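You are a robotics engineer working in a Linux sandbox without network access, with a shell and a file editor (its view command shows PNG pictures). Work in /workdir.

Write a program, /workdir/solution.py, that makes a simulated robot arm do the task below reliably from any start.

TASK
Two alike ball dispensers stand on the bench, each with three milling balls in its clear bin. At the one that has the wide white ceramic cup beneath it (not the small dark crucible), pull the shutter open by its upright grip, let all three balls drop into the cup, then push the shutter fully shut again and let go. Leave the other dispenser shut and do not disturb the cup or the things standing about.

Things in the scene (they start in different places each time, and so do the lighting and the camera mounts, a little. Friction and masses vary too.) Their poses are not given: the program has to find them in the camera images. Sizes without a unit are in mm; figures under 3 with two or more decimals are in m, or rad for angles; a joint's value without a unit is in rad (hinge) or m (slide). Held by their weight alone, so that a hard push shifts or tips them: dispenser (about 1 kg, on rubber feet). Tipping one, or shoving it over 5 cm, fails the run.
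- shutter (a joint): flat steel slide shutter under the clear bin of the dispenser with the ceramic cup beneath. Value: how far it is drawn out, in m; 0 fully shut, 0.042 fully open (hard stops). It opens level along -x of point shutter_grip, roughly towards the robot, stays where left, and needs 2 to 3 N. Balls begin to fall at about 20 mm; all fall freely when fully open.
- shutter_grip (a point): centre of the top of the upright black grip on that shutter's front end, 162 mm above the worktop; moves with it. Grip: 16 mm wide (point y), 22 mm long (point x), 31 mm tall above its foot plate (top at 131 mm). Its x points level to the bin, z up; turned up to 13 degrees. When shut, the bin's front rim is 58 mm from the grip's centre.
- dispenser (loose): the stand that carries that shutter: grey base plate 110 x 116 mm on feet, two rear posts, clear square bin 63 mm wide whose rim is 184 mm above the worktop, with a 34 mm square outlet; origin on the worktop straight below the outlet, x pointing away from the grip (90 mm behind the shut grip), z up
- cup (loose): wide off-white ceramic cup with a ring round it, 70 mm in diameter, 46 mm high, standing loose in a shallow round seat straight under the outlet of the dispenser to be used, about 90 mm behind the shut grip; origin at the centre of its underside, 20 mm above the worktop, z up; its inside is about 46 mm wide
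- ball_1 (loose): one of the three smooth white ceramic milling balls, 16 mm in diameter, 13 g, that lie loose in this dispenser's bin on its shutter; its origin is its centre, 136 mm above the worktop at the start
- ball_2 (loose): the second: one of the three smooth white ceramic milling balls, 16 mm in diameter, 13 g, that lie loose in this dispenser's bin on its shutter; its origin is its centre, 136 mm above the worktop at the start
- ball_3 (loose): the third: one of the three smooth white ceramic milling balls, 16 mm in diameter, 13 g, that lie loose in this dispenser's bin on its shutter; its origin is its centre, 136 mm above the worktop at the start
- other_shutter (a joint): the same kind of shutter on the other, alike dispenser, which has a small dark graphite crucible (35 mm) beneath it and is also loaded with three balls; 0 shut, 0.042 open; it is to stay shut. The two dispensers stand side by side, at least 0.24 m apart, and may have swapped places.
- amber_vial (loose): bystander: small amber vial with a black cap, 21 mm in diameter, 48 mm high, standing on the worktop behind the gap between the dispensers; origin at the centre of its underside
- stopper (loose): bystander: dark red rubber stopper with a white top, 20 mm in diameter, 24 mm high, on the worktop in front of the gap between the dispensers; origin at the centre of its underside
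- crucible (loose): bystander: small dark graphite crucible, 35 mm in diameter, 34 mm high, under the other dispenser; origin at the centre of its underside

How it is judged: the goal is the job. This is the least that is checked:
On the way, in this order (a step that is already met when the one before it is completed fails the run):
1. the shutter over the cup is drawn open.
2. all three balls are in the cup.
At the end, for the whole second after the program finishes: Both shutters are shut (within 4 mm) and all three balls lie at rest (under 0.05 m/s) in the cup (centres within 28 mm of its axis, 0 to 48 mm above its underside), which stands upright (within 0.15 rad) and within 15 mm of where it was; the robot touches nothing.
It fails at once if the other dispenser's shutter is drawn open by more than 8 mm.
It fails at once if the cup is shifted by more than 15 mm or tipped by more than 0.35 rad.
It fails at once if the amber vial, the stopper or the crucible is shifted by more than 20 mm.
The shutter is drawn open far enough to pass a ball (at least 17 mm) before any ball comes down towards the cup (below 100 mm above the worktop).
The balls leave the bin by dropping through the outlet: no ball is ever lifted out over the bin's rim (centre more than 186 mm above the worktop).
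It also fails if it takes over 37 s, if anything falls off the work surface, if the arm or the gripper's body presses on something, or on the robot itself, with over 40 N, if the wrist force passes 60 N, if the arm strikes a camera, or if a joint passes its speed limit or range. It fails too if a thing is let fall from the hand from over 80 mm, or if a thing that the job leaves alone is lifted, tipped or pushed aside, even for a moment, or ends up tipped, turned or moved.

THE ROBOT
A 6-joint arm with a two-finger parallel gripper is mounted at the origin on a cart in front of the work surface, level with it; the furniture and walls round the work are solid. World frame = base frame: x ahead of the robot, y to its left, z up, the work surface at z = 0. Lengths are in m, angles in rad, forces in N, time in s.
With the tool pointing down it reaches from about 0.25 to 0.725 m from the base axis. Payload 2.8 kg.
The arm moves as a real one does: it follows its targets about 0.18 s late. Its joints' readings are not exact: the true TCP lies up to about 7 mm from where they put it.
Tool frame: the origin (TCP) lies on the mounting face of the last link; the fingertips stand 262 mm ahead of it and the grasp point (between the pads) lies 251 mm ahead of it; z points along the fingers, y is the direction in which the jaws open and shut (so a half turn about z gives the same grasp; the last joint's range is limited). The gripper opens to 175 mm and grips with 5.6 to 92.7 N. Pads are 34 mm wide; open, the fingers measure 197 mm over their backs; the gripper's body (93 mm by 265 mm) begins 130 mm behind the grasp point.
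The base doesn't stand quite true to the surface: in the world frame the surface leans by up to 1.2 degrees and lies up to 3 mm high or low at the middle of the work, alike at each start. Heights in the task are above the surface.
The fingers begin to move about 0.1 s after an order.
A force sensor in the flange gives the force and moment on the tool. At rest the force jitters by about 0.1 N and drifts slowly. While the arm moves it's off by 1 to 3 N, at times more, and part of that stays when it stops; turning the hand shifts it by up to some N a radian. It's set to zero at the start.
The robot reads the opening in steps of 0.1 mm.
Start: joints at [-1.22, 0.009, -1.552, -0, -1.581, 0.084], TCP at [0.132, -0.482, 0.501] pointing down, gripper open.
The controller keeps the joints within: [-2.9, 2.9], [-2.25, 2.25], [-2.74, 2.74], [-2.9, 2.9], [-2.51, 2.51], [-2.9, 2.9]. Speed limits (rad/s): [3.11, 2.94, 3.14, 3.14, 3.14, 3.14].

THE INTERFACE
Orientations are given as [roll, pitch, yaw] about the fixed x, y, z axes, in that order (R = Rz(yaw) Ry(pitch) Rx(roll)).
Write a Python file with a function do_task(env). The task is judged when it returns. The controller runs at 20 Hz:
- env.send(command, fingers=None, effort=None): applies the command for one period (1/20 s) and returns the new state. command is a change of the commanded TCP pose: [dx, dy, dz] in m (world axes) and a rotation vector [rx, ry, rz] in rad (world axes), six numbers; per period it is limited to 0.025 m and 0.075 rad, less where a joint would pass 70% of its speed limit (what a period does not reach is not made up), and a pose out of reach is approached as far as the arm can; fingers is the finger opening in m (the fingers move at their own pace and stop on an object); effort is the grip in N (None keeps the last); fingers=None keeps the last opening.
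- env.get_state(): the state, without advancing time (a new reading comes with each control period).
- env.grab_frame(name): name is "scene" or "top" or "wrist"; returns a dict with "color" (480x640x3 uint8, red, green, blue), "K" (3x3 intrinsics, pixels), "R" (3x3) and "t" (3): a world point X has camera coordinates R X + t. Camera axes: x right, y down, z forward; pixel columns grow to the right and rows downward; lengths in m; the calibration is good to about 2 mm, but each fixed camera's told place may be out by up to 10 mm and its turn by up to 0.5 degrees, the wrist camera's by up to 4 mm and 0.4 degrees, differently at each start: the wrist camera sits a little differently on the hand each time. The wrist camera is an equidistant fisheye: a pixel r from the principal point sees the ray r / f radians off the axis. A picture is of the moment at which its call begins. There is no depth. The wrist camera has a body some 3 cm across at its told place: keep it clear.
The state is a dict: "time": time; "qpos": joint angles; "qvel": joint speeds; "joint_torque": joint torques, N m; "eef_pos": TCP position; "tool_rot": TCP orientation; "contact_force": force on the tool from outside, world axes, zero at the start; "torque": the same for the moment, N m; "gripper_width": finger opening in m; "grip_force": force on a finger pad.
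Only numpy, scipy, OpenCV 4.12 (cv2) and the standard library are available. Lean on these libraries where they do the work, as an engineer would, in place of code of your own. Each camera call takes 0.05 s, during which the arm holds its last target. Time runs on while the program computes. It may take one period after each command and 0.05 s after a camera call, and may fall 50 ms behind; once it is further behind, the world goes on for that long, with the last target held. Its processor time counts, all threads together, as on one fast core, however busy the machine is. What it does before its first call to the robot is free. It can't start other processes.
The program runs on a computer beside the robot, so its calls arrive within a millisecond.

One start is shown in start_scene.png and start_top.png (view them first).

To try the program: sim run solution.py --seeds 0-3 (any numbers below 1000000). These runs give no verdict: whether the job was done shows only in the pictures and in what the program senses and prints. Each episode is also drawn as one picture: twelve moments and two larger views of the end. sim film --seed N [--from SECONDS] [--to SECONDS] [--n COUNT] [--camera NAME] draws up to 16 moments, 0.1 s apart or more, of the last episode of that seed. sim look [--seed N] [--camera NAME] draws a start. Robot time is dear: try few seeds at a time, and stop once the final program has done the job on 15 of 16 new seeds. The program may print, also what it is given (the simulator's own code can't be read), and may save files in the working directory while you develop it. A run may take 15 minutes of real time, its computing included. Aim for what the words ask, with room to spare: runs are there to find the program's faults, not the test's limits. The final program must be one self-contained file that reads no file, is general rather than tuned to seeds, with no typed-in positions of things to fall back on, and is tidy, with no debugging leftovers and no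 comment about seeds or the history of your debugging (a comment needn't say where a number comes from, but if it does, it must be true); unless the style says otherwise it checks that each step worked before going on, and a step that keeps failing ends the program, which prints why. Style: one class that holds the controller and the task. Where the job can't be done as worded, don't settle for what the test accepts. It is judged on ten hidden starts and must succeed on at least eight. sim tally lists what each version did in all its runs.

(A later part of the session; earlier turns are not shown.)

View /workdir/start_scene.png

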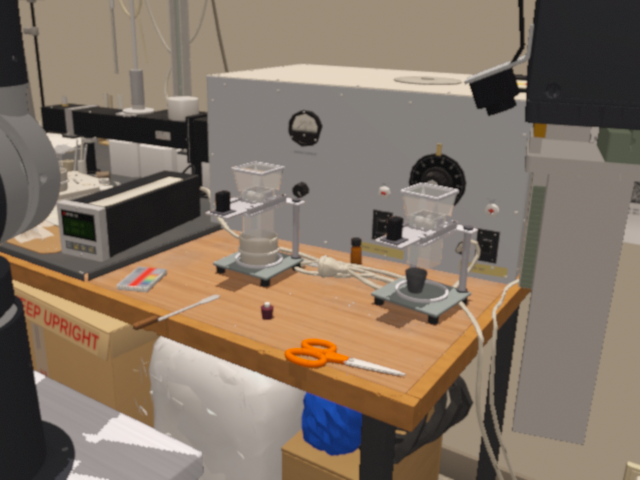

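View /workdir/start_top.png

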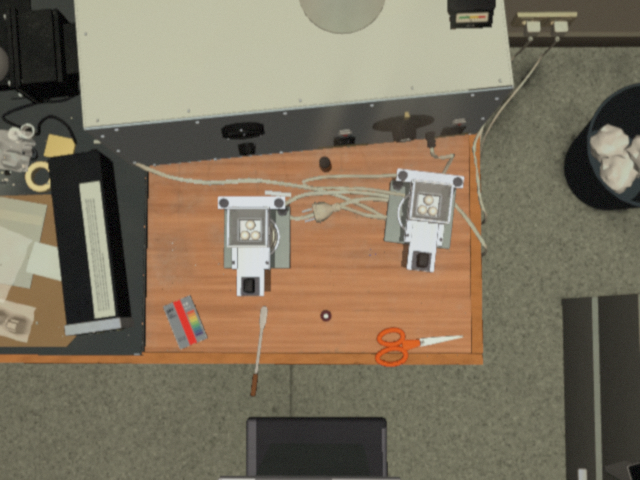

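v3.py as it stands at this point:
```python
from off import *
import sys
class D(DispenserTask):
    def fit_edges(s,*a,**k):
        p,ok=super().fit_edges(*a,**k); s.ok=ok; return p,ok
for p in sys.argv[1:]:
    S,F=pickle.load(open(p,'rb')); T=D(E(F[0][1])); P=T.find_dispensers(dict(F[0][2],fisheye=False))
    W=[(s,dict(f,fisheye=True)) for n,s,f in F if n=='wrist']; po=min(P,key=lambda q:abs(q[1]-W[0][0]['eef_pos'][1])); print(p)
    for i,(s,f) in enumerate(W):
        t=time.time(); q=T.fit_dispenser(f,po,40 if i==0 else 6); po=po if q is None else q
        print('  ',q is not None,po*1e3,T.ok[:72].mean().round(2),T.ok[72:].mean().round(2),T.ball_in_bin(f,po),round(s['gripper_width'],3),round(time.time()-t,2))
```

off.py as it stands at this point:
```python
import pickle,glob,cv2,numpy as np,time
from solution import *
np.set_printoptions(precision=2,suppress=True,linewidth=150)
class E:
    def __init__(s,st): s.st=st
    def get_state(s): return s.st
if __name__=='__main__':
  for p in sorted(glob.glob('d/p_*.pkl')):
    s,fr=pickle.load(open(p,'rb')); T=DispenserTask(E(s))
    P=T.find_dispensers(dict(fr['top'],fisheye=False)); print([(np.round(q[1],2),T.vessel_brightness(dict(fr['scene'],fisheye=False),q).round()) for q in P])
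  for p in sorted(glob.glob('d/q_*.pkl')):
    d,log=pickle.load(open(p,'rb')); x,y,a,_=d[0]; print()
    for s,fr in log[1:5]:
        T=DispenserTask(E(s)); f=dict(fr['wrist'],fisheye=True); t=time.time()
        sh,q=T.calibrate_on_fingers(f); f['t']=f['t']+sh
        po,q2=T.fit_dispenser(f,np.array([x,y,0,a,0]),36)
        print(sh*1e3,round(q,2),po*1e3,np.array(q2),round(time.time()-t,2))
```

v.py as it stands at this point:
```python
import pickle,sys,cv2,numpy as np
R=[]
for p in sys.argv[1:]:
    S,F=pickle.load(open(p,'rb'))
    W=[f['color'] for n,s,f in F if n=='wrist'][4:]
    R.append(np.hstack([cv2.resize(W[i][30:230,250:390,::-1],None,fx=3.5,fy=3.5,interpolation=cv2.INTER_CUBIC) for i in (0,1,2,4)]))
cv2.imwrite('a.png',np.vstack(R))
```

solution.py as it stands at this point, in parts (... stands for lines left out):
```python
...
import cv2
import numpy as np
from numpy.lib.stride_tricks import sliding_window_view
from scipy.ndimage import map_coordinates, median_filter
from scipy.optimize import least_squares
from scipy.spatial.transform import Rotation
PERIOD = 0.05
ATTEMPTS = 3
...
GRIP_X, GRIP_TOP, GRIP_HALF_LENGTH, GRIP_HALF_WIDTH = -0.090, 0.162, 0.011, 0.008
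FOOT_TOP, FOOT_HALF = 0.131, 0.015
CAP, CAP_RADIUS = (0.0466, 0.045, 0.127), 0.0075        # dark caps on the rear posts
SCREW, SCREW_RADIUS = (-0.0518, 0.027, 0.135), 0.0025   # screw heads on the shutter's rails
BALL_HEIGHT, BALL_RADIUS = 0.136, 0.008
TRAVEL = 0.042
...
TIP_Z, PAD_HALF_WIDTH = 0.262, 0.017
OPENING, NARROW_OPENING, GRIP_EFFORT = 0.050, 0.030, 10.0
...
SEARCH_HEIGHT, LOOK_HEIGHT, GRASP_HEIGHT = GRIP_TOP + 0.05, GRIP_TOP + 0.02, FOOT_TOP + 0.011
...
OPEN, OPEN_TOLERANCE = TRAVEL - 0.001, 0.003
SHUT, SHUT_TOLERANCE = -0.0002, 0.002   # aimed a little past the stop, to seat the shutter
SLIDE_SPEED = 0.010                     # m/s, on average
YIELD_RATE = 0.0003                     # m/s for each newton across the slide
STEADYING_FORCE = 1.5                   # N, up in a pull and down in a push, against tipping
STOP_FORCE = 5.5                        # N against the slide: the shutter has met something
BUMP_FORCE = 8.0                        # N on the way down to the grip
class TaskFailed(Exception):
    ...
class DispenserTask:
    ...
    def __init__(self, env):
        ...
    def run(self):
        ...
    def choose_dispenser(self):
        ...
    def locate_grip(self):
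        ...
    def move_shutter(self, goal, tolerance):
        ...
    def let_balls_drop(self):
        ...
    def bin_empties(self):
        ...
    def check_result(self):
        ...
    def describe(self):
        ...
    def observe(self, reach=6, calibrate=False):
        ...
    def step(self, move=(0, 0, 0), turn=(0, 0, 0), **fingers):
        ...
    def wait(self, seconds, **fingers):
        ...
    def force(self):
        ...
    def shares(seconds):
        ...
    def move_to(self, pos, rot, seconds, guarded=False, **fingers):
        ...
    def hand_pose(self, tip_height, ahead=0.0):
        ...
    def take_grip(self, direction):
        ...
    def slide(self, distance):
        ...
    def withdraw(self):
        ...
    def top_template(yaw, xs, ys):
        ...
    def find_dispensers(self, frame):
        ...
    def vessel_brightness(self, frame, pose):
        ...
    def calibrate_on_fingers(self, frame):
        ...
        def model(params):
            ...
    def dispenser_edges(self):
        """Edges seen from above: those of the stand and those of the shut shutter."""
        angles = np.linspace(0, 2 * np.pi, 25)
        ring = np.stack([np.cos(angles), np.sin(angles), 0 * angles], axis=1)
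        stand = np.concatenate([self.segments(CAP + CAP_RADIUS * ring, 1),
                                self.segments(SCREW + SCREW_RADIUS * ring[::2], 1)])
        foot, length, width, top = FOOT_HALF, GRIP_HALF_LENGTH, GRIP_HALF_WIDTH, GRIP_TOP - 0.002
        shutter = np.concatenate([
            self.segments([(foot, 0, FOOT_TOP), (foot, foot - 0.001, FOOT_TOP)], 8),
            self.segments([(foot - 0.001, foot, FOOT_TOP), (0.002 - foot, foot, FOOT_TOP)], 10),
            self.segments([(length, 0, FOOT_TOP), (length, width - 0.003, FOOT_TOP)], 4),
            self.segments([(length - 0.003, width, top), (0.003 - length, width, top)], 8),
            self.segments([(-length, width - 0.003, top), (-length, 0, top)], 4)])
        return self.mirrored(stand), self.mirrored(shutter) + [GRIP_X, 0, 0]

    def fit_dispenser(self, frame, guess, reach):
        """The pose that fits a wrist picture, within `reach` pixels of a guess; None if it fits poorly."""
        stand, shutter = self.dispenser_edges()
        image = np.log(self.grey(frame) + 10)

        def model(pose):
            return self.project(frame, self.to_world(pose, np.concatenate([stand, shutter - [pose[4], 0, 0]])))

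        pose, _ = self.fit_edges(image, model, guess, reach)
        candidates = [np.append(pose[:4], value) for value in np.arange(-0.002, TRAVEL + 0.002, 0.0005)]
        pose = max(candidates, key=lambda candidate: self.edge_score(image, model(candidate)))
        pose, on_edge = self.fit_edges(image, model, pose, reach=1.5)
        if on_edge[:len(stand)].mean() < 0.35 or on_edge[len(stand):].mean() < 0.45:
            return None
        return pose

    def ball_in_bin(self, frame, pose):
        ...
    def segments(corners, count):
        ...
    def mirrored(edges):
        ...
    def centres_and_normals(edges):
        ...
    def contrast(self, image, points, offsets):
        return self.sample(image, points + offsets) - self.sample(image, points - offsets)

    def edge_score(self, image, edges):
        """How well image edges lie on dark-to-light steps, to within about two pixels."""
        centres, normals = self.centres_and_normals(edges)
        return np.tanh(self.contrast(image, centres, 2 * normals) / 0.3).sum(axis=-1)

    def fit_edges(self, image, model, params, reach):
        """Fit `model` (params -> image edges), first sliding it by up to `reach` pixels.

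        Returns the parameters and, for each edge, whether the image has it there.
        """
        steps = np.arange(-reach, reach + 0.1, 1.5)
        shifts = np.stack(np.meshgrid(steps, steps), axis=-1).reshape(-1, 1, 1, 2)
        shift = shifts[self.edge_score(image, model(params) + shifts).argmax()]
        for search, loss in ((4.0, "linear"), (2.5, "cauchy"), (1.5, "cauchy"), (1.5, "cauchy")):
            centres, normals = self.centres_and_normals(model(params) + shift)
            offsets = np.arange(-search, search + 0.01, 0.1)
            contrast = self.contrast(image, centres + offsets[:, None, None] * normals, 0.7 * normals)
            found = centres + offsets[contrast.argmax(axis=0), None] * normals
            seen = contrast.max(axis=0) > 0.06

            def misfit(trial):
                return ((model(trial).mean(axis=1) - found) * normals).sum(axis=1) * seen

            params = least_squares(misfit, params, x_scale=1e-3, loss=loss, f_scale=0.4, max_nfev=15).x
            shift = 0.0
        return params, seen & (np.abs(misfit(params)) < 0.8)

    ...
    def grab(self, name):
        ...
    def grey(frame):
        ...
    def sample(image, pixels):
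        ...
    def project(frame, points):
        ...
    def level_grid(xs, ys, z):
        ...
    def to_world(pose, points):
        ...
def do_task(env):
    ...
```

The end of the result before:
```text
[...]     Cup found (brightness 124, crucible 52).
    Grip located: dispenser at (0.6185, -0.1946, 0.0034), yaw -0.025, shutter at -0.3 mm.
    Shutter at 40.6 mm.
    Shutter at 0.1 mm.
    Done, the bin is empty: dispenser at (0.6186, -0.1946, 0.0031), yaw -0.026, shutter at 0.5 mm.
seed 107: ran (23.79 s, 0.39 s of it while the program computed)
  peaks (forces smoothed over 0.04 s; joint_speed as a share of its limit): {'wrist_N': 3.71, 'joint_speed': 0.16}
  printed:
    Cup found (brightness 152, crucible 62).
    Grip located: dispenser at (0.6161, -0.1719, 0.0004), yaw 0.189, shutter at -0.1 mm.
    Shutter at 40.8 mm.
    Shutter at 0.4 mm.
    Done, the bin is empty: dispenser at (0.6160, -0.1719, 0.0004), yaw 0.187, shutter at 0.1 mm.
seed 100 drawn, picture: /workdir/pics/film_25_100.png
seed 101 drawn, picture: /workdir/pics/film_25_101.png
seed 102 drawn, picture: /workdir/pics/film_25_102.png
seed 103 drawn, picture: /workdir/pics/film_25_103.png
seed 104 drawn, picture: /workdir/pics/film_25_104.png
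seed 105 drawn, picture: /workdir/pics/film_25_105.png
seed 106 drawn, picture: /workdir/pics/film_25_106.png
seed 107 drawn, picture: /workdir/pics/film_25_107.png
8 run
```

```bash
cd /workdir; cat solution.py wrap.txt > dev.py; sim run dev.py --seeds 105 | tee out.txt; F=$(grep -o 'd/r_.*pkl' out.txt); python3 v3.py $F
cat > v.py <<'E'
from off import *
import sys
class D(DispenserTask):
    def fit_edges(s,image,model,params,reach):
        p,ok=super().fit_edges(image,model,params,reach); s.dr=(model(p).mean(1),ok); return p,ok
S,F=pickle.load(open(sys.argv[1],'rb')); T=D(E(F[0][1])); P=T.find_dispensers(dict(F[0][2],fisheye=False))
W=[(s,dict(f,fisheye=True)) for n,s,f in F if n=='wrist']; po=min(P,key=lambda q:abs(q[1]-W[0][0]['eef_pos'][1])); R=[]
for i,(s,f) in enumerate(W):
    po=T.fit_dispenser(f,po,40 if i==0 else 6)
    if i in(0,1,5):
        im=cv2.resize(((f['color'][60:310,250:390,::-1]/255)**.7*255).astype('u1'),None,fx=5,fy=5,interpolation=cv2.INTER_CUBIC)
        for u,o in zip(*T.dr): cv2.circle(im,tuple(((u-[250,60]+.5)*5).astype(int)),2,(0,255,0) if o else (0,0,255),-1)
        R.append(im)
cv2.imwrite('a.png',np.hstack(R))
E
python3 v.py $F
```

View /workdir/a.png

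```text
seed 105: ran (24.17 s, 0.68 s of it while the program computed)
  peaks (forces smoothed over 0.04 s; joint_speed as a share of its limit): {'wrist_N': 3.47, 'joint_speed': 0.33}
  printed:
    Cup found (brightness 133, crucible 65).
    Grip located: dispenser at (0.5980, 0.1415, 0.0025), yaw 0.003, shutter at -0.3 mm.
    Shutter at 41.1 mm.
    Shutter at -0.2 mm.
    Done, the bin is empty: dispenser at (0.5979, 0.1416, 0.0033), yaw 0.000, shutter at -0.9 mm.
    d/r_1799215580837.pkl
seed 105 drawn, picture: /workdir/pics/film_26_105.png
1 run
d/r_1799215580837.pkl
   True [599.5  137.76   1.48   2.86  -0.24] 0.96 0.88 True 0.05 0.15
   True [599.47 137.64   2.2    2.77  -0.29] 0.96 0.88 True 0.05 0.06
   True [599.45 137.41   2.77  -0.39  41.15] 0.53 0.93 False 0.05 0.08
   True [599.35 137.52   3.17   0.42  40.89] 0.6 0.87 False 0.05 0.09
   True [599.36 137.62   2.84   0.6   -0.22] 0.82 0.81 False 0.05 0.07
   True [599.32 137.71   2.97   0.28  -0.88] 0.93 0.65 False 0.05 0.06
   True [599.34 137.7    2.94   0.36  -0.88] 0.93 0.65 False 0.05 0.06
```

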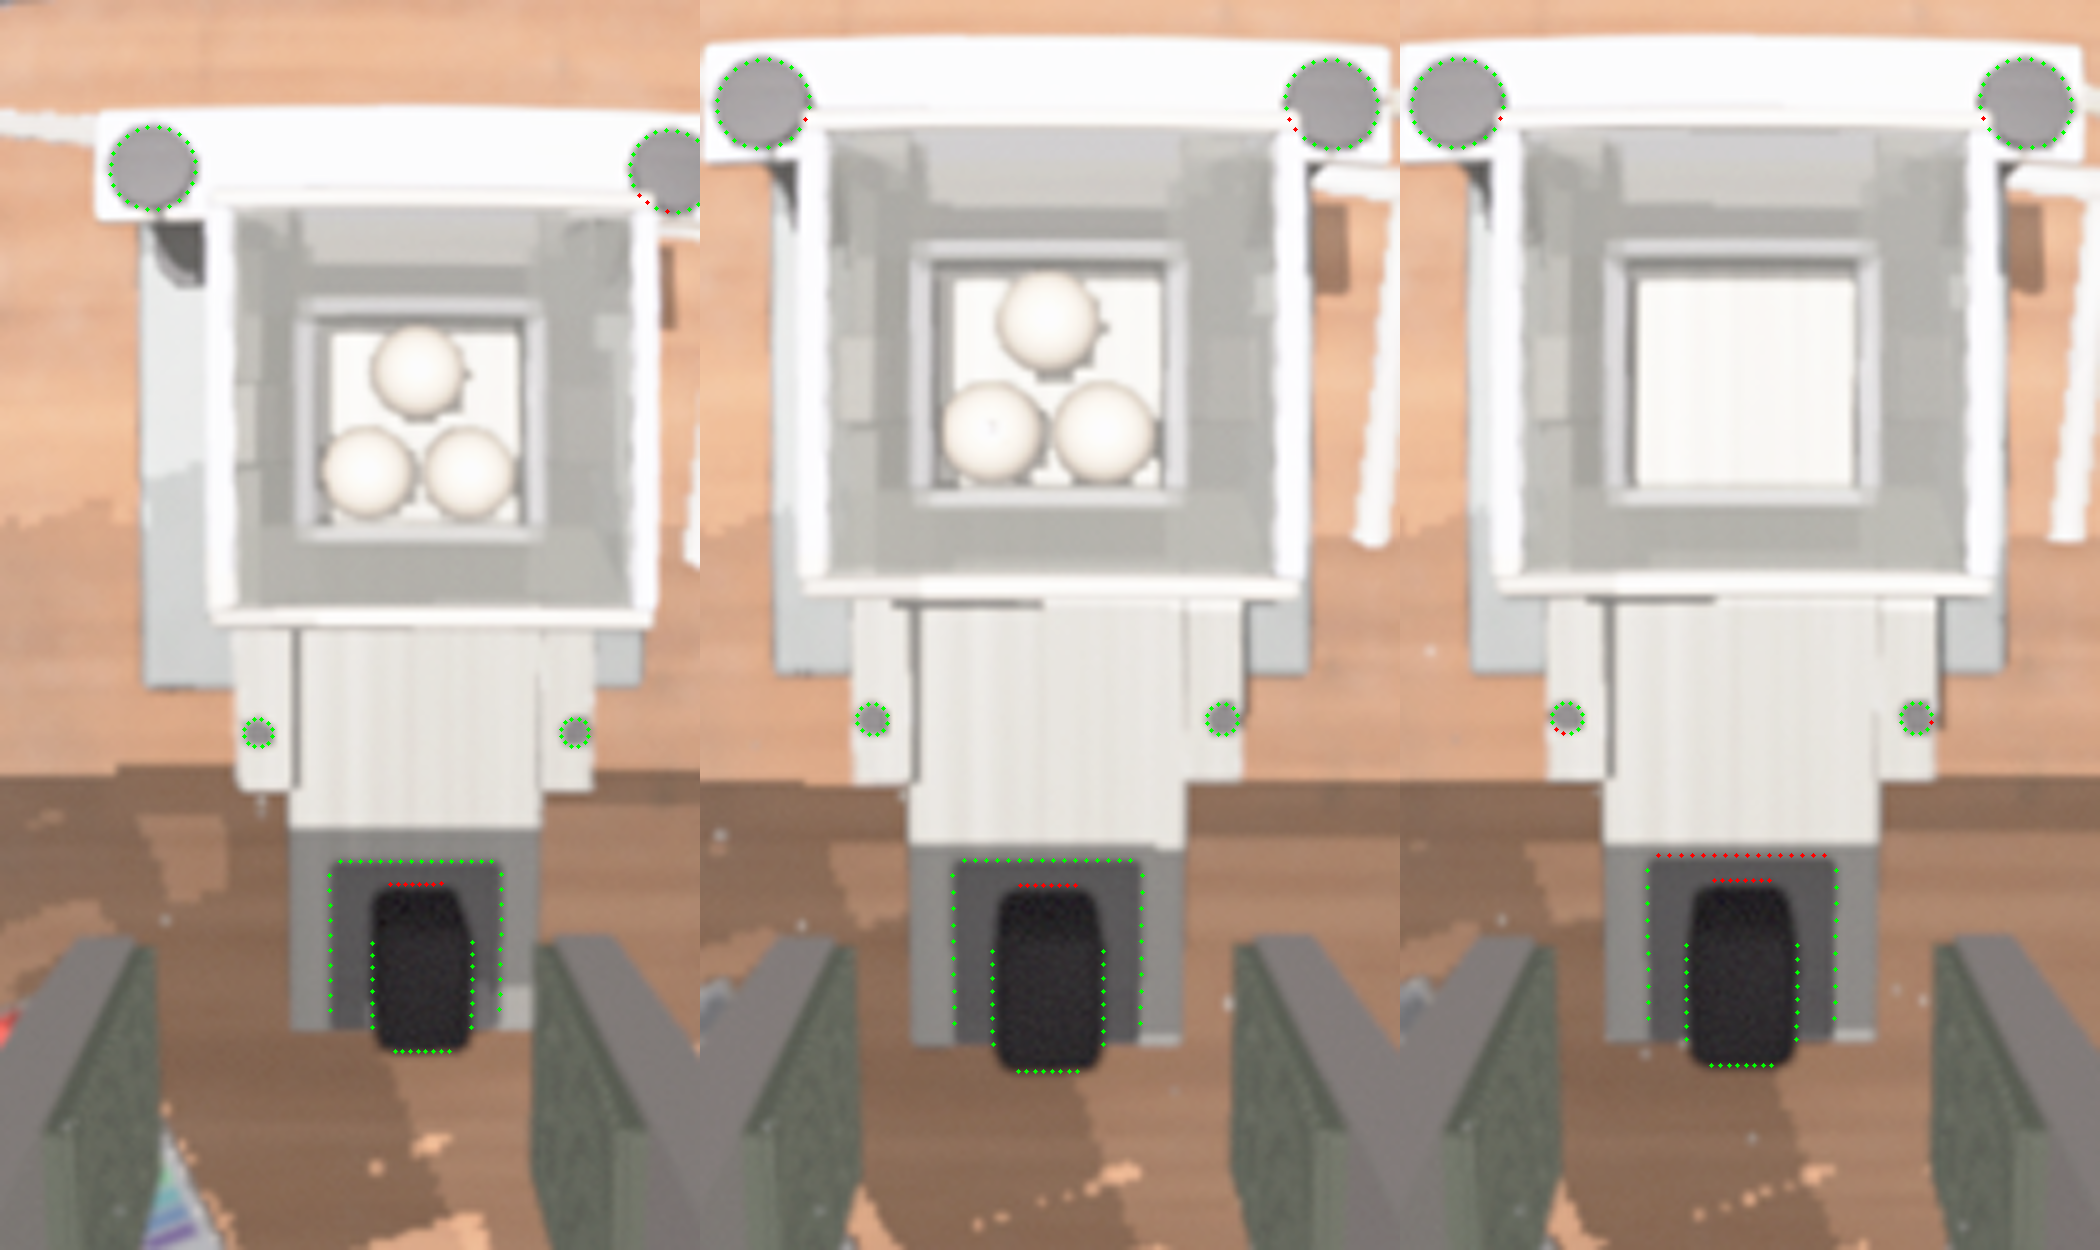

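```bash
cd /workdir; python3 - <<'E'
s=open('solution.py').read()
s=s.replace("(foot, foot - 0.001, FOOT_TOP)], 8)","(foot, foot - 0.001, FOOT_TOP)], 4)")
s=s.replace("[(length, 0, FOOT_TOP), (length, width - 0.003, FOOT_TOP)], 4)","[(length - 0.0006, 0, FOOT_TOP), (length - 0.0006, width - 0.003, FOOT_TOP)], 6)")
s=s.replace("(-length, 0, top)], 4)","(-length, 0, top)], 6)")
s=s.replace('''those of the stand and those of the shut shutter."""''','''those of the stand and those of the shut shutter.

        The grip's ends outweigh the foot plate's far edge, which the hand's shadow can mimic.
        """''')
s=s.replace("self.fit_edges(image, model, pose, reach=1.5)","self.fit_edges(image, model, pose, reach=0, slack=2.0)")
s=s.replace('''params, reach):
        """Fit `model` (params -> image edges), first sliding it by up to `reach` pixels.

''','''params, reach, slack=4.0):
        """Fit `model` (params -> image edges) to an image.

        The model slides as a whole by up to `reach` pixels, then each edge seeks within `slack`.
''')
s=s.replace('((4.0, "linear"), (2.5, "cauchy")','((slack, "linear"), (2.0, "cauchy")')
s=s.replace('''        if on_edge[:len(stand)].mean() < 0.35''','''        if on_edge[:len(stand)].mean() < 0.35''')
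open('solution.py','w').write(s)
E
python3 v3.py d/r_* | cut -c1-80
cat > v5.py <<'E'
# robustness to a poor first guess
from off import *
rng=np.random.default_rng(0); bad=0;n=0;none=0
for p in sorted(glob.glob('d/r_*')):
    S,F=pickle.load(open(p,'rb')); T=DispenserTask(E(F[0][1])); P=T.find_dispensers(dict(F[0][2],fisheye=False))
    W=[(s,dict(f,fisheye=True)) for n_,s,f in F if n_=='wrist']; po=min(P,key=lambda q:abs(q[1]-W[0][0]['eef_pos'][1]))
    ref=T.fit_dispenser(W[0][1],po,40); print((ref-po)*1e3)
    for k in range(15):
        q=T.fit_dispenser(W[0][1],ref+rng.uniform(-1,1,5)*[.028,.028,.008,.045,0],40); n+=1
        if q is None: none+=1
        elif np.abs((q-ref)*[1,1,.5,.1,1]).max()>.001: bad+=1; print('bad',(q-ref)*1e3)
print(n,bad,none)
E
python3 v5.py
```

```text
d/r_1799215047598.pkl
   True [ 577.2  -178.03    1.71  193.86   -0.25] 0.89 1.0 True 0.05 0.13
   True [ 577.26 -178.02    1.7   193.75   -0.25] 0.88 1.0 True 0.05 0.06
   True [ 577.27 -178.      1.76  194.11   -0.22] 0.88 1.0 True 0.05 0.06
   True [ 577.25 -178.      1.7   194.33   -0.21] 0.86 1.0 True 0.05 0.06
   True [ 577.25 -178.1     2.22  193.32   -0.11] 0.68 0.94 True 0.03 0.06
   True [ 577.18 -177.98    2.51  190.74   -0.26] 0.68 0.65 True 0.016 0.06
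   True [ 577.2  -178.33    2.81  190.65   39.24] 0.58 0.63 False 0.016 0.07
   True [ 577.15 -178.34    3.06  189.17   39.52] 0.62 0.63 False 0.016 0.06
   True [ 577.25 -177.93    2.57  190.38   -0.25] 0.71 0.65 False 0.016 0.06
   True [ 577.26 -177.92    1.86  193.23   -0.29] 0.9 0.99 False 0.05 0.06
   True [ 577.14 -177.48    2.26  194.19   -0.62] 0.82 0.65 False 0.05 0.06
d/r_1799215047680.pkl
   True [ 596.33  104.68    0.43 -216.23    0.43] 0.83 0.99 True 0.05 0.14
   True [ 596.24  104.73    0.91 -215.96    0.2 ] 0.93 0.99 True 0.05 0.06
   True [ 596.04  104.43    1.37 -216.42    0.18] 0.83 0.94 True 0.05 0.06
   True [ 596.03  104.42    1.35 -216.41    0.17] 0.85 0.96 True 0.05 0.06
   True [ 595.89  104.17    1.99 -215.62    0.17] 0.78 0.94 True 0.03 0.07
   True [ 595.87  104.5     2.24 -221.91    0.01] 0.78 0.65 True 0.016 0.07
   True [ 595.46  104.63    2.73 -218.75   39.02] 0.57 0.66 False 0.016 0.07
   True [ 595.38  104.56    2.7  -219.01   39.05] 0.57 0.66 False 0.016 0.08
   True [ 596.12  104.82    2.42 -221.94   -0.01] 0.81 0.65 False 0.016 0.08
   True [ 596.35  104.91    1.39 -221.42    0.16] 0.83 0.99 False 0.05 0.06
   True [ 595.78  105.36    1.37 -219.94   -0.18] 0.78 0.88 False 0.05 0.06
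d/r_1799215198958.pkl
   True [ 596.3   104.67    0.54 -216.07    0.41] 0.88 0.99 True 0.05 0.13
   True [ 596.22  104.72    0.97 -215.98    0.16] 0.93 0.99 True 0.05 0.06
   True [ 596.03  104.43    1.36 -216.87    0.1 ] 0.82 0.99 True 0.05 0.06
   True [ 596.    104.43    1.4  -216.48    0.04] 0.83 0.99 True 0.05 0.06
   True [ 595.91  104.37    2.29 -220.28   -0.14] 0.76 0.66 True 0.016 0.06
   True [ 595.86  104.27    2.38 -220.02   40.71] 0.58 0.66 False 0.016 0.07
   True [ 595.9   104.59    2.08 -219.79   41.21] 0.97 0.69 False 0.05 0.06
   True [ 595.85  104.37    2.48 -220.1    40.8 ] 0.57 0.68 False 0.016 0.08
   True [ 595.9   104.29    2.33 -219.39   -0.03] 0.83 0.68 False 0.016 0.07
   True [ 596.07  104.53    1.76 -219.65   -0.14] 0.93 0.94 False 0.05 0.06
d/r_1799215201142.pkl
   True [ 564.14 -155.55   -1.97  102.56   -0.3 ] 0.9 1.0 True 0.05 0.13
   True [ 564.27 -155.54   -2.47  102.22   -0.13] 0.93 1.0 True 0.05 0.06
   True [ 563.97 -155.56   -1.53  102.64   -0.44] 0.89 1.0 True 0.05 0.06
   True [ 563.99 -155.51   -1.73  102.68   -0.35] 0.88 1.0 True 0.05 0.05
   True [ 563.89 -155.52   -1.53  102.1    -0.57] 0.79 0.76 True 0.016 0.06
   True [ 564.09 -155.81   -0.84  102.1    40.56] 0.65 0.76 False 0.016 0.07
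   True [ 563.92 -155.42   -2.15  102.84   41.4 ] 0.9 0.54 False 0.05 0.06
   True [ 563.99 -155.71   -2.4   100.5    41.07] 0.57 0.76 False 0.016 0.09
   True [ 564.12 -155.3    -1.58   98.59    0.14] 0.79 0.66 False 0.016 0.07
   True [ 564.05 -155.35   -1.6    99.22   -0.24] 0.92 0.97 False 0.05 0.05
d/r_1799215465351.pkl
   True [ 605.31 -148.58   -1.83 -120.96    0.06] 0.92 1.0 True 0.05 0.13
   True [ 605.06 -148.65   -1.27 -120.6    -0.21] 0.97 0.99 True 0.05 0.05
   True [ 604.85 -148.93   -1.02 -121.73   41.1 ] 0.57 0.97 False 0.05 0.08
   True [ 604.81 -148.93   -0.75 -121.86   41.03] 0.6 0.94 False 0.05 0.09
   True [ 604.83 -148.76   -0.59 -121.01   -0.1 ] 0.86 0.91 False 0.05 0.07
   True [ 605.12 -148.54   -1.82 -120.88    0.04] 0.9 0.96 False 0.05 0.06
   True [ 605.14 -148.54   -1.74 -121.21    0.01] 0.96 0.88 False 0.05 0.06
d/r_1799215465601.pkl
   True [ 598.96 -201.79   -0.14  -25.59   -0.29] 0.82 0.97 True 0.05 0.14
   True [ 598.89 -201.33   -0.85  -25.77   -0.13] 0.94 0.99 True 0.05 0.06
   True [ 598.91 -201.67   -0.7   -25.77   41.25] 0.54 1.0 False 0.05 0.09
   True [ 598.9  -201.6    -0.78  -25.29   41.24] 0.56 1.0 False 0.05 0.09
   True [ 598.66 -201.12    0.22  -24.18   -0.47] 0.78 0.99 False 0.05 0.07
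   True [ 598.92 -201.48   -1.17  -23.13    0.05] 0.89 0.99 False 0.05 0.07
   True [ 598.94 -201.47   -1.15  -23.2     0.07] 0.89 0.99 False 0.05 0.07
d/r_1799215466112.pkl
   True [ 582.87 -189.77    3.09 -147.9     0.03] 0.82 0.82 True 0.05 0.14
   True [ 582.68 -189.73    3.56 -149.12   -0.16] 0.83 0.97 True 0.05 0.06
   True [ 582.63 -190.15    1.81 -150.7    41.3 ] 0.49 0.97 False 0.05 0.08
   True [ 582.67 -190.05    1.67 -149.85   41.35] 0.49 0.97 False 0.05 0.08
   True [ 582.41 -189.68    3.   -148.75    0.25] 0.67 0.96 False 0.05 0.08
   True [ 582.33 -189.47    3.88 -149.03   -0.27] 0.83 0.87 False 0.05 0.08
   True [ 582.42 -189.53    3.28 -148.57   -0.09] 0.89 0.91 False 0.05 0.08
d/r_1799215466730.pkl
   True [ 565.71 -156.91    2.98 -111.65   -0.29] 1.0 1.0 True 0.05 0.13
   True [ 565.53 -156.85    3.24 -112.4    -0.37] 0.94 1.0 True 0.05 0.05
   True [ 565.09 -156.9     4.17 -111.69   40.43] 0.64 1.0 False 0.05 0.07
   True [ 565.03 -156.9     4.37 -111.92   40.34] 0.68 1.0 False 0.05 0.07
   True [ 564.82 -156.64    4.   -110.17   -0.49] 0.86 0.99 False 0.05 0.06
   True [ 565.2  -156.78    3.45 -110.11   -0.37] 0.97 1.0 False 0.05 0.05
   True [ 565.2  -156.77    3.37 -110.41   -0.36] 0.97 1.0 False 0.05 0.05
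d/r_1799215580837.pkl
   True [599.52 137.75   1.27   2.86  -0.12] 0.96 1.0 True 0.05 0.13
   True [599.46 137.64   2.14   2.81  -0.21] 0.94 1.0 True 0.05 0.06
   True [599.42 137.53   2.91   0.53  40.93] 0.57 0.96 False 0.05 0.08
   True [599.39 137.54   3.04   0.6   40.87] 0.61 0.94 False 0.05 0.08
   True [599.35 137.6    2.76   0.43  -0.24] 0.82 0.93 False 0.05 0.07
   True [599.36 137.71   2.58   0.32  -0.57] 0.96 0.88 False 0.05 0.06
   True [599.42 137.7    2.44   0.29  -0.52] 0.94 0.88 False 0.05 0.06
[ 11.2  -12.03   1.71 -15.58  -0.25]
[-3.67  0.68  0.43 -6.79  0.43]
[-3.7   0.67  0.54 -6.63  0.41]
[16.14 -5.55 -1.97 -2.16 -0.3 ]
[  5.31  -2.58  -1.83 -16.24   0.06]
[ 14.96  -5.79  -0.14 -25.59  -0.29]
[ 6.87 -9.77  3.09 -8.28  0.03]
[-2.29 -8.91  2.98 -6.93 -0.29]
[ -4.48 -16.25   1.27   2.86  -0.12]
135 0 0
```

```bash
cd /workdir; sim run solution.py --seeds 200-207 > o2.txt; grep -v drawn o2.txt
```

```text
seed 200: ran (23.7 s, 0.35 s of it while the program computed)
  peaks (forces smoothed over 0.04 s; joint_speed as a share of its limit): {'wrist_N': 3.34, 'joint_speed': 0.16}
  printed:
    Cup found (brightness 136, crucible 58).
    Grip located: dispenser at (0.6110, -0.1629, -0.0005), yaw 0.190, shutter at 0.2 mm.
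    Shutter at 40.2 mm.
    Shutter at -0.1 mm.
    Done, the bin is empty: dispenser at (0.6109, -0.1628, -0.0004), yaw 0.188, shutter at 0.3 mm.
seed 201: ran (23.46 s, 0.36 s of it while the program computed)
  peaks (forces smoothed over 0.04 s; joint_speed as a share of its limit): {'wrist_N': 7.43, 'joint_speed': 0.31}
  printed:
    Cup found (brightness 144, crucible 62).
    Grip located: dispenser at (0.5762, 0.1215, -0.0009), yaw 0.030, shutter at 0.2 mm.
    Shutter at 40.6 mm.
    Shutter at -0.1 mm.
    Done, the bin is empty: dispenser at (0.5760, 0.1214, -0.0007), yaw 0.030, shutter at 0.1 mm.
seed 202: ran (23.9 s, 0.4 s of it while the program computed)
  peaks (forces smoothed over 0.04 s; joint_speed as a share of its limit): {'wrist_N': 3.27, 'joint_speed': 0.16}
  printed:
    Cup found (brightness 142, crucible 62).
    Grip located: dispenser at (0.5705, -0.1801, -0.0012), yaw 0.178, shutter at -0.3 mm.
    Shutter at 41.3 mm.
    Shutter at -0.1 mm.
    Done, the bin is empty: dispenser at (0.5706, -0.1801, -0.0018), yaw 0.180, shutter at 0.1 mm.
seed 203: ran (23.77 s, 0.33 s of it while the program computed)
  peaks (forces smoothed over 0.04 s; joint_speed as a share of its limit): {'wrist_N': 3.26, 'joint_speed': 0.32}
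  printed:
    Cup found (brightness 121, crucible 51).
    Grip located: dispenser at (0.5595, 0.0953, -0.0018), yaw -0.141, shutter at -0.3 mm.
    Shutter at 40.9 mm.
    Shutter at -0.4 mm.
    Done, the bin is empty: dispenser at (0.5594, 0.0953, -0.0011), yaw -0.141, shutter at -0.4 mm.
seed 204: ran (23.79 s, 0.39 s of it while the program computed)
  peaks (forces smoothed over 0.04 s; joint_speed as a share of its limit): {'wrist_N': 3.71, 'joint_speed': 0.32}
  printed:
    Cup found (brightness 129, crucible 49).
    Grip located: dispenser at (0.5914, 0.1326, 0.0001), yaw -0.123, shutter at 0.0 mm.
    Shutter at 40.8 mm.
    Shutter at 0.0 mm.
    Done, the bin is empty: dispenser at (0.5915, 0.1328, -0.0002), yaw -0.127, shutter at 0.1 mm.
seed 205: ran (23.72 s, 0.38 s of it while the program computed)
  peaks (forces smoothed over 0.04 s; joint_speed as a share of its limit): {'wrist_N': 4.2, 'joint_speed': 0.29}
  printed:
    Cup found (brightness 132, crucible 56).
    Grip located: dispenser at (0.6192, 0.1056, 0.0032), yaw 0.197, shutter at 0.1 mm.
    Shutter at 40.5 mm.
    Shutter at -0.2 mm.
    Done, the bin is empty: dispenser at (0.6190, 0.1057, 0.0030), yaw 0.192, shutter at 0.1 mm.
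seed 206: ran (23.69 s, 0.34 s of it while the program computed)
  peaks (forces smoothed over 0.04 s; joint_speed as a share of its limit): {'wrist_N': 3.61, 'joint_speed': 0.32}
  printed:
    Cup found (brightness 145, crucible 78).
    Grip located: dispenser at (0.5927, 0.1308, 0.0005), yaw -0.198, shutter at -0.1 mm.
    Shutter at 40.3 mm.
    Shutter at 0.0 mm.
    Done, the bin is empty: dispenser at (0.5925, 0.1308, 0.0010), yaw -0.199, shutter at 0.1 mm.
seed 207: ran (23.85 s, 0.4 s of it while the program computed)
  peaks (forces smoothed over 0.04 s; joint_speed as a share of its limit): {'wrist_N': 4.4, 'joint_speed': 0.17}
  printed:
    Cup found (brightness 125, crucible 63).
    Grip located: dispenser at (0.5781, -0.1716, 0.0032), yaw -0.201, shutter at -0.3 mm.
    Shutter at 41.0 mm.
    Shutter at -0.3 mm.
    Done, the bin is empty: dispenser at (0.5781, -0.1716, 0.0029), yaw -0.202, shutter at -0.3 mm.
8 run
```

```bash
cd /workdir; sim run solution.py --seeds 208-215 > o3.txt; grep -v drawn o3.txt; python3 - <<'E'
import cv2,numpy as np,re
fs=re.findall(r'/workdir/pics/\S+',open('o2.txt').read()+open('o3.txt').read())
T=[]
for f in fs:
    a=cv2.imread(f)
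    t=a[675+130:675+350,720:1100]; s=cv2.resize(a[450+65:450+190,900+75:900+245],(300,220),interpolation=cv2.INTER_CUBIC); w=a[675+60:675+280,215:385]
    T.append(np.hstack([s,t,w]))
cv2.imwrite('a.png',np.vstack([np.hstack(T[i:i+2]) for i in range(0,16,2)]))
E
sim tally solution.py | tail -20
```

View /workdir/a.png

```text
seed 208: ran (23.72 s, 0.33 s of it while the program computed)
  peaks (forces smoothed over 0.04 s; joint_speed as a share of its limit): {'wrist_N': 3.52, 'joint_speed': 0.18}
  printed:
    Cup found (brightness 154, crucible 79).
    Grip located: dispenser at (0.6166, -0.1531, 0.0039), yaw 0.018, shutter at -0.2 mm.
    Shutter at 40.6 mm.
    Shutter at 0.2 mm.
    Done, the bin is empty: dispenser at (0.6166, -0.1531, 0.0039), yaw 0.019, shutter at 0.1 mm.
seed 209: ran (23.8 s, 0.4 s of it while the program computed)
  peaks (forces smoothed over 0.04 s; joint_speed as a share of its limit): {'wrist_N': 5.52, 'joint_speed': 0.17}
  printed:
    Cup found (brightness 148, crucible 65).
    Grip located: dispenser at (0.5680, -0.1638, 0.0031), yaw -0.220, shutter at -0.2 mm.
    Shutter at 40.7 mm.
    Shutter at -0.1 mm.
    Done, the bin is empty: dispenser at (0.5677, -0.1636, 0.0033), yaw -0.221, shutter at -0.2 mm.
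seed 210: ran (23.37 s, 0.38 s of it while the program computed)
  peaks (forces smoothed over 0.04 s; joint_speed as a share of its limit): {'wrist_N': 7.5, 'joint_speed': 0.16}
  printed:
    Cup found (brightness 133, crucible 52).
    Grip located: dispenser at (0.5612, -0.1727, 0.0006), yaw 0.049, shutter at -0.0 mm.
    Shutter at 41.0 mm.
    Shutter at -0.1 mm.
    Done, the bin is empty: dispenser at (0.5614, -0.1727, -0.0000), yaw 0.048, shutter at -0.0 mm.
seed 211: ran (23.84 s, 0.44 s of it while the program computed)
  peaks (forces smoothed over 0.04 s; joint_speed as a share of its limit): {'wrist_N': 3.72, 'joint_speed': 0.16}
  printed:
    Cup found (brightness 150, crucible 75).
    Grip located: dispenser at (0.5940, -0.1837, 0.0022), yaw 0.166, shutter at -0.5 mm.
    Shutter at 40.5 mm.
    Shutter at 0.5 mm.
    Done, the bin is empty: dispenser at (0.5941, -0.1837, 0.0018), yaw 0.168, shutter at 0.4 mm.
seed 212: ran (23.67 s, 0.23 s of it while the program computed)
  peaks (forces smoothed over 0.04 s; joint_speed as a share of its limit): {'wrist_N': 6.35, 'joint_speed': 0.15}
  printed:
    Cup found (brightness 136, crucible 76).
    Grip located: dispenser at (0.5705, -0.1945, -0.0001), yaw 0.124, shutter at 0.2 mm.
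    Shutter at 41.1 mm.
    Shutter at -0.1 mm.
    Done, the bin is empty: dispenser at (0.5704, -0.1945, 0.0007), yaw 0.123, shutter at -0.1 mm.
seed 213: ran (23.87 s, 0.42 s of it while the program computed)
  peaks (forces smoothed over 0.04 s; joint_speed as a share of its limit): {'wrist_N': 3.7, 'joint_speed': 0.17}
  printed:
    Cup found (brightness 129, crucible 59).
    Grip located: dispenser at (0.5839, -0.1599, 0.0026), yaw -0.055, shutter at -0.7 mm.
    Shutter at 40.9 mm.
    Shutter at -0.5 mm.
    Done, the bin is empty: dispenser at (0.5838, -0.1599, 0.0026), yaw -0.055, shutter at -0.3 mm.
seed 214: ran (23.32 s, 0.27 s of it while the program computed)
  peaks (forces smoothed over 0.04 s; joint_speed as a share of its limit): {'wrist_N': 8.79, 'joint_speed': 0.32}
  printed:
    Cup found (brightness 121, crucible 51).
    Grip located: dispenser at (0.5670, 0.1392, 0.0006), yaw 0.067, shutter at 0.2 mm.
    Shutter at 40.7 mm.
    Shutter at 0.0 mm.
    Done, the bin is empty: dispenser at (0.5670, 0.1392, 0.0007), yaw 0.067, shutter at -0.1 mm.
seed 215: ran (23.82 s, 0.42 s of it while the program computed)
  peaks (forces smoothed over 0.04 s; joint_speed as a share of its limit): {'wrist_N': 3.8, 'joint_speed': 0.29}
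  printed:
    Cup found (brightness 125, crucible 59).
    Grip located: dispenser at (0.6138, 0.0934, 0.0001), yaw 0.152, shutter at -0.2 mm.
    Shutter at 41.0 mm.
    Shutter at 0.0 mm.
    Done, the bin is empty: dispenser at (0.6138, 0.0934, 0.0001), yaw 0.148, shutter at -0.2 mm.
8 run
version 1, probe.py: 6 runs, on seeds 0-5; peak wrist force 0 N, highest fall 0 mm, largest shift of a thing to be left alone 0 mm
version 2, probe2.py: 3 runs, on seeds 0,2-3; peak wrist force 1 N, highest fall 0 mm, largest shift of a thing to be left alone 0 mm
version 3, dev.py: 2 runs, on seeds 0-1; peak wrist force 16 N, highest fall 81 mm, largest shift of a thing to be left alone 0 mm
version 4, dev.py: 2 runs, on seeds 0,4; peak wrist force 7 N, highest fall 79 mm, largest shift of a thing to be left alone 0 mm
version 5, dev.py: 4 runs, on seeds 10-13; peak wrist force 11 N, highest fall 79 mm, largest shift of a thing to be left alone 0 mm
version 6, solution.py: 8 runs, on seeds 100-107; peak wrist force 7 N, highest fall 79 mm, largest shift of a thing to be left alone 1 mm
version 7, dev.py: 1 runs, on seeds 105; peak wrist force 4 N, highest fall 83 mm, largest shift of a thing to be left alone 0 mm
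version 8, solution.py as it stands: 16 runs, on seeds 200-215; peak wrist force 9 N, highest fall 84 mm, largest shift of a thing to be left alone 0 mm
```

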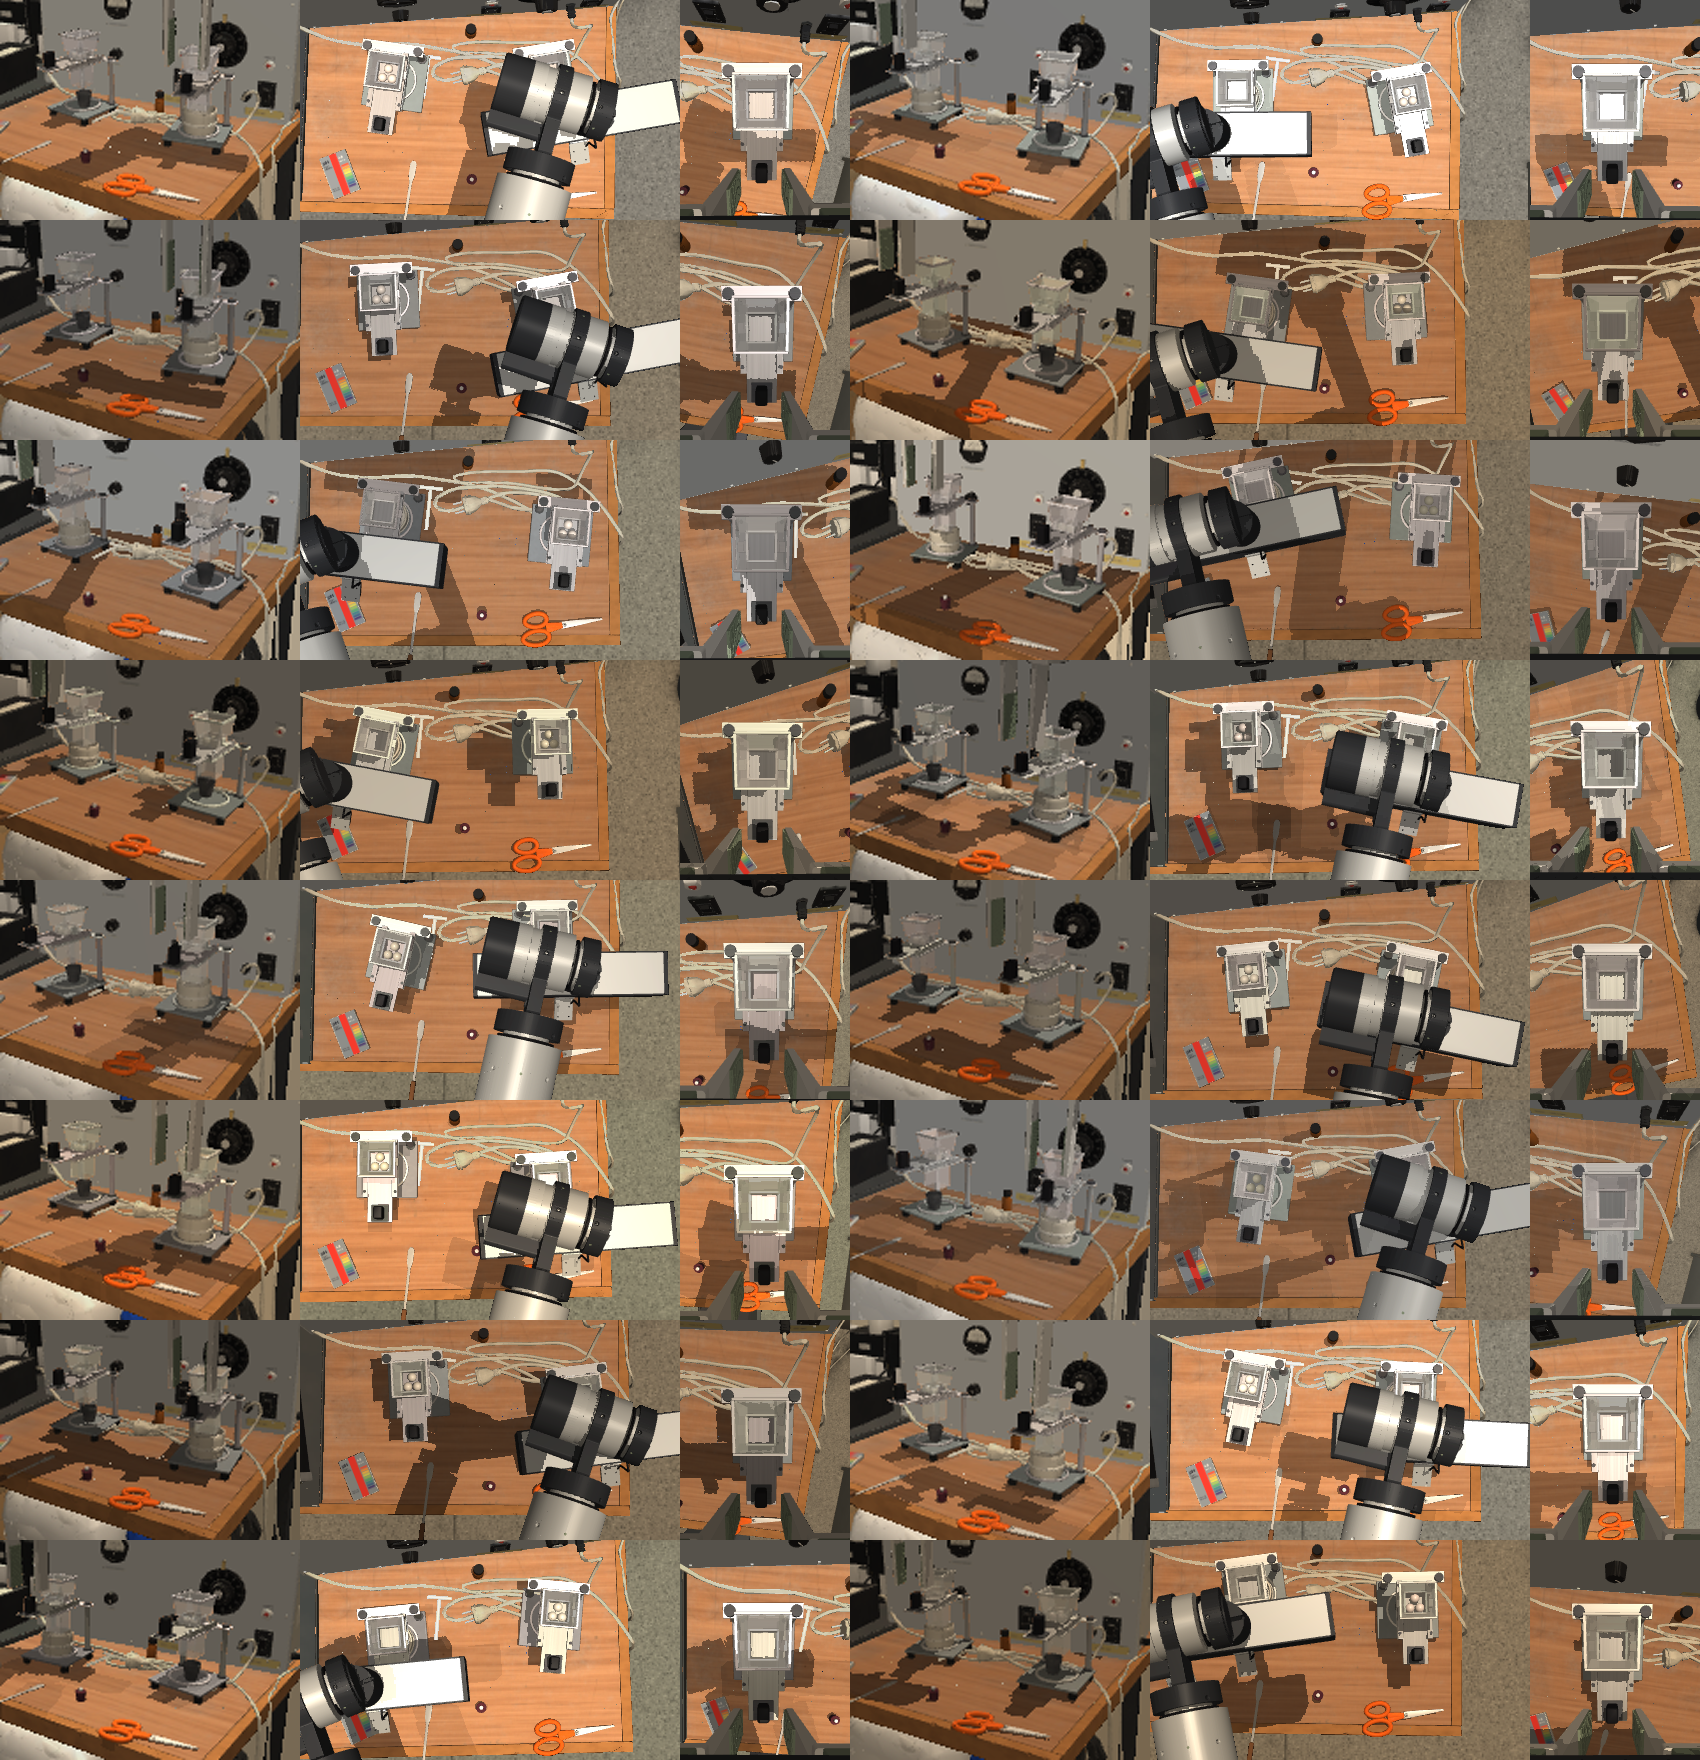

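```bash
cd /workdir; rm -rf d __pycache__ a.png b.png cal.py dev.py off.py probe*.py show.py tri.py v*.py wrap.txt o?.txt out.txt; ls; sim tally solution.py | tail -1
```

```text
pics
solution.py
start_scene.png
start_top.png
version 8, solution.py as it stands: 16 runs, on seeds 200-215; peak wrist force 9 N, highest fall 84 mm, largest shift of a thing to be left alone 0 mm
```

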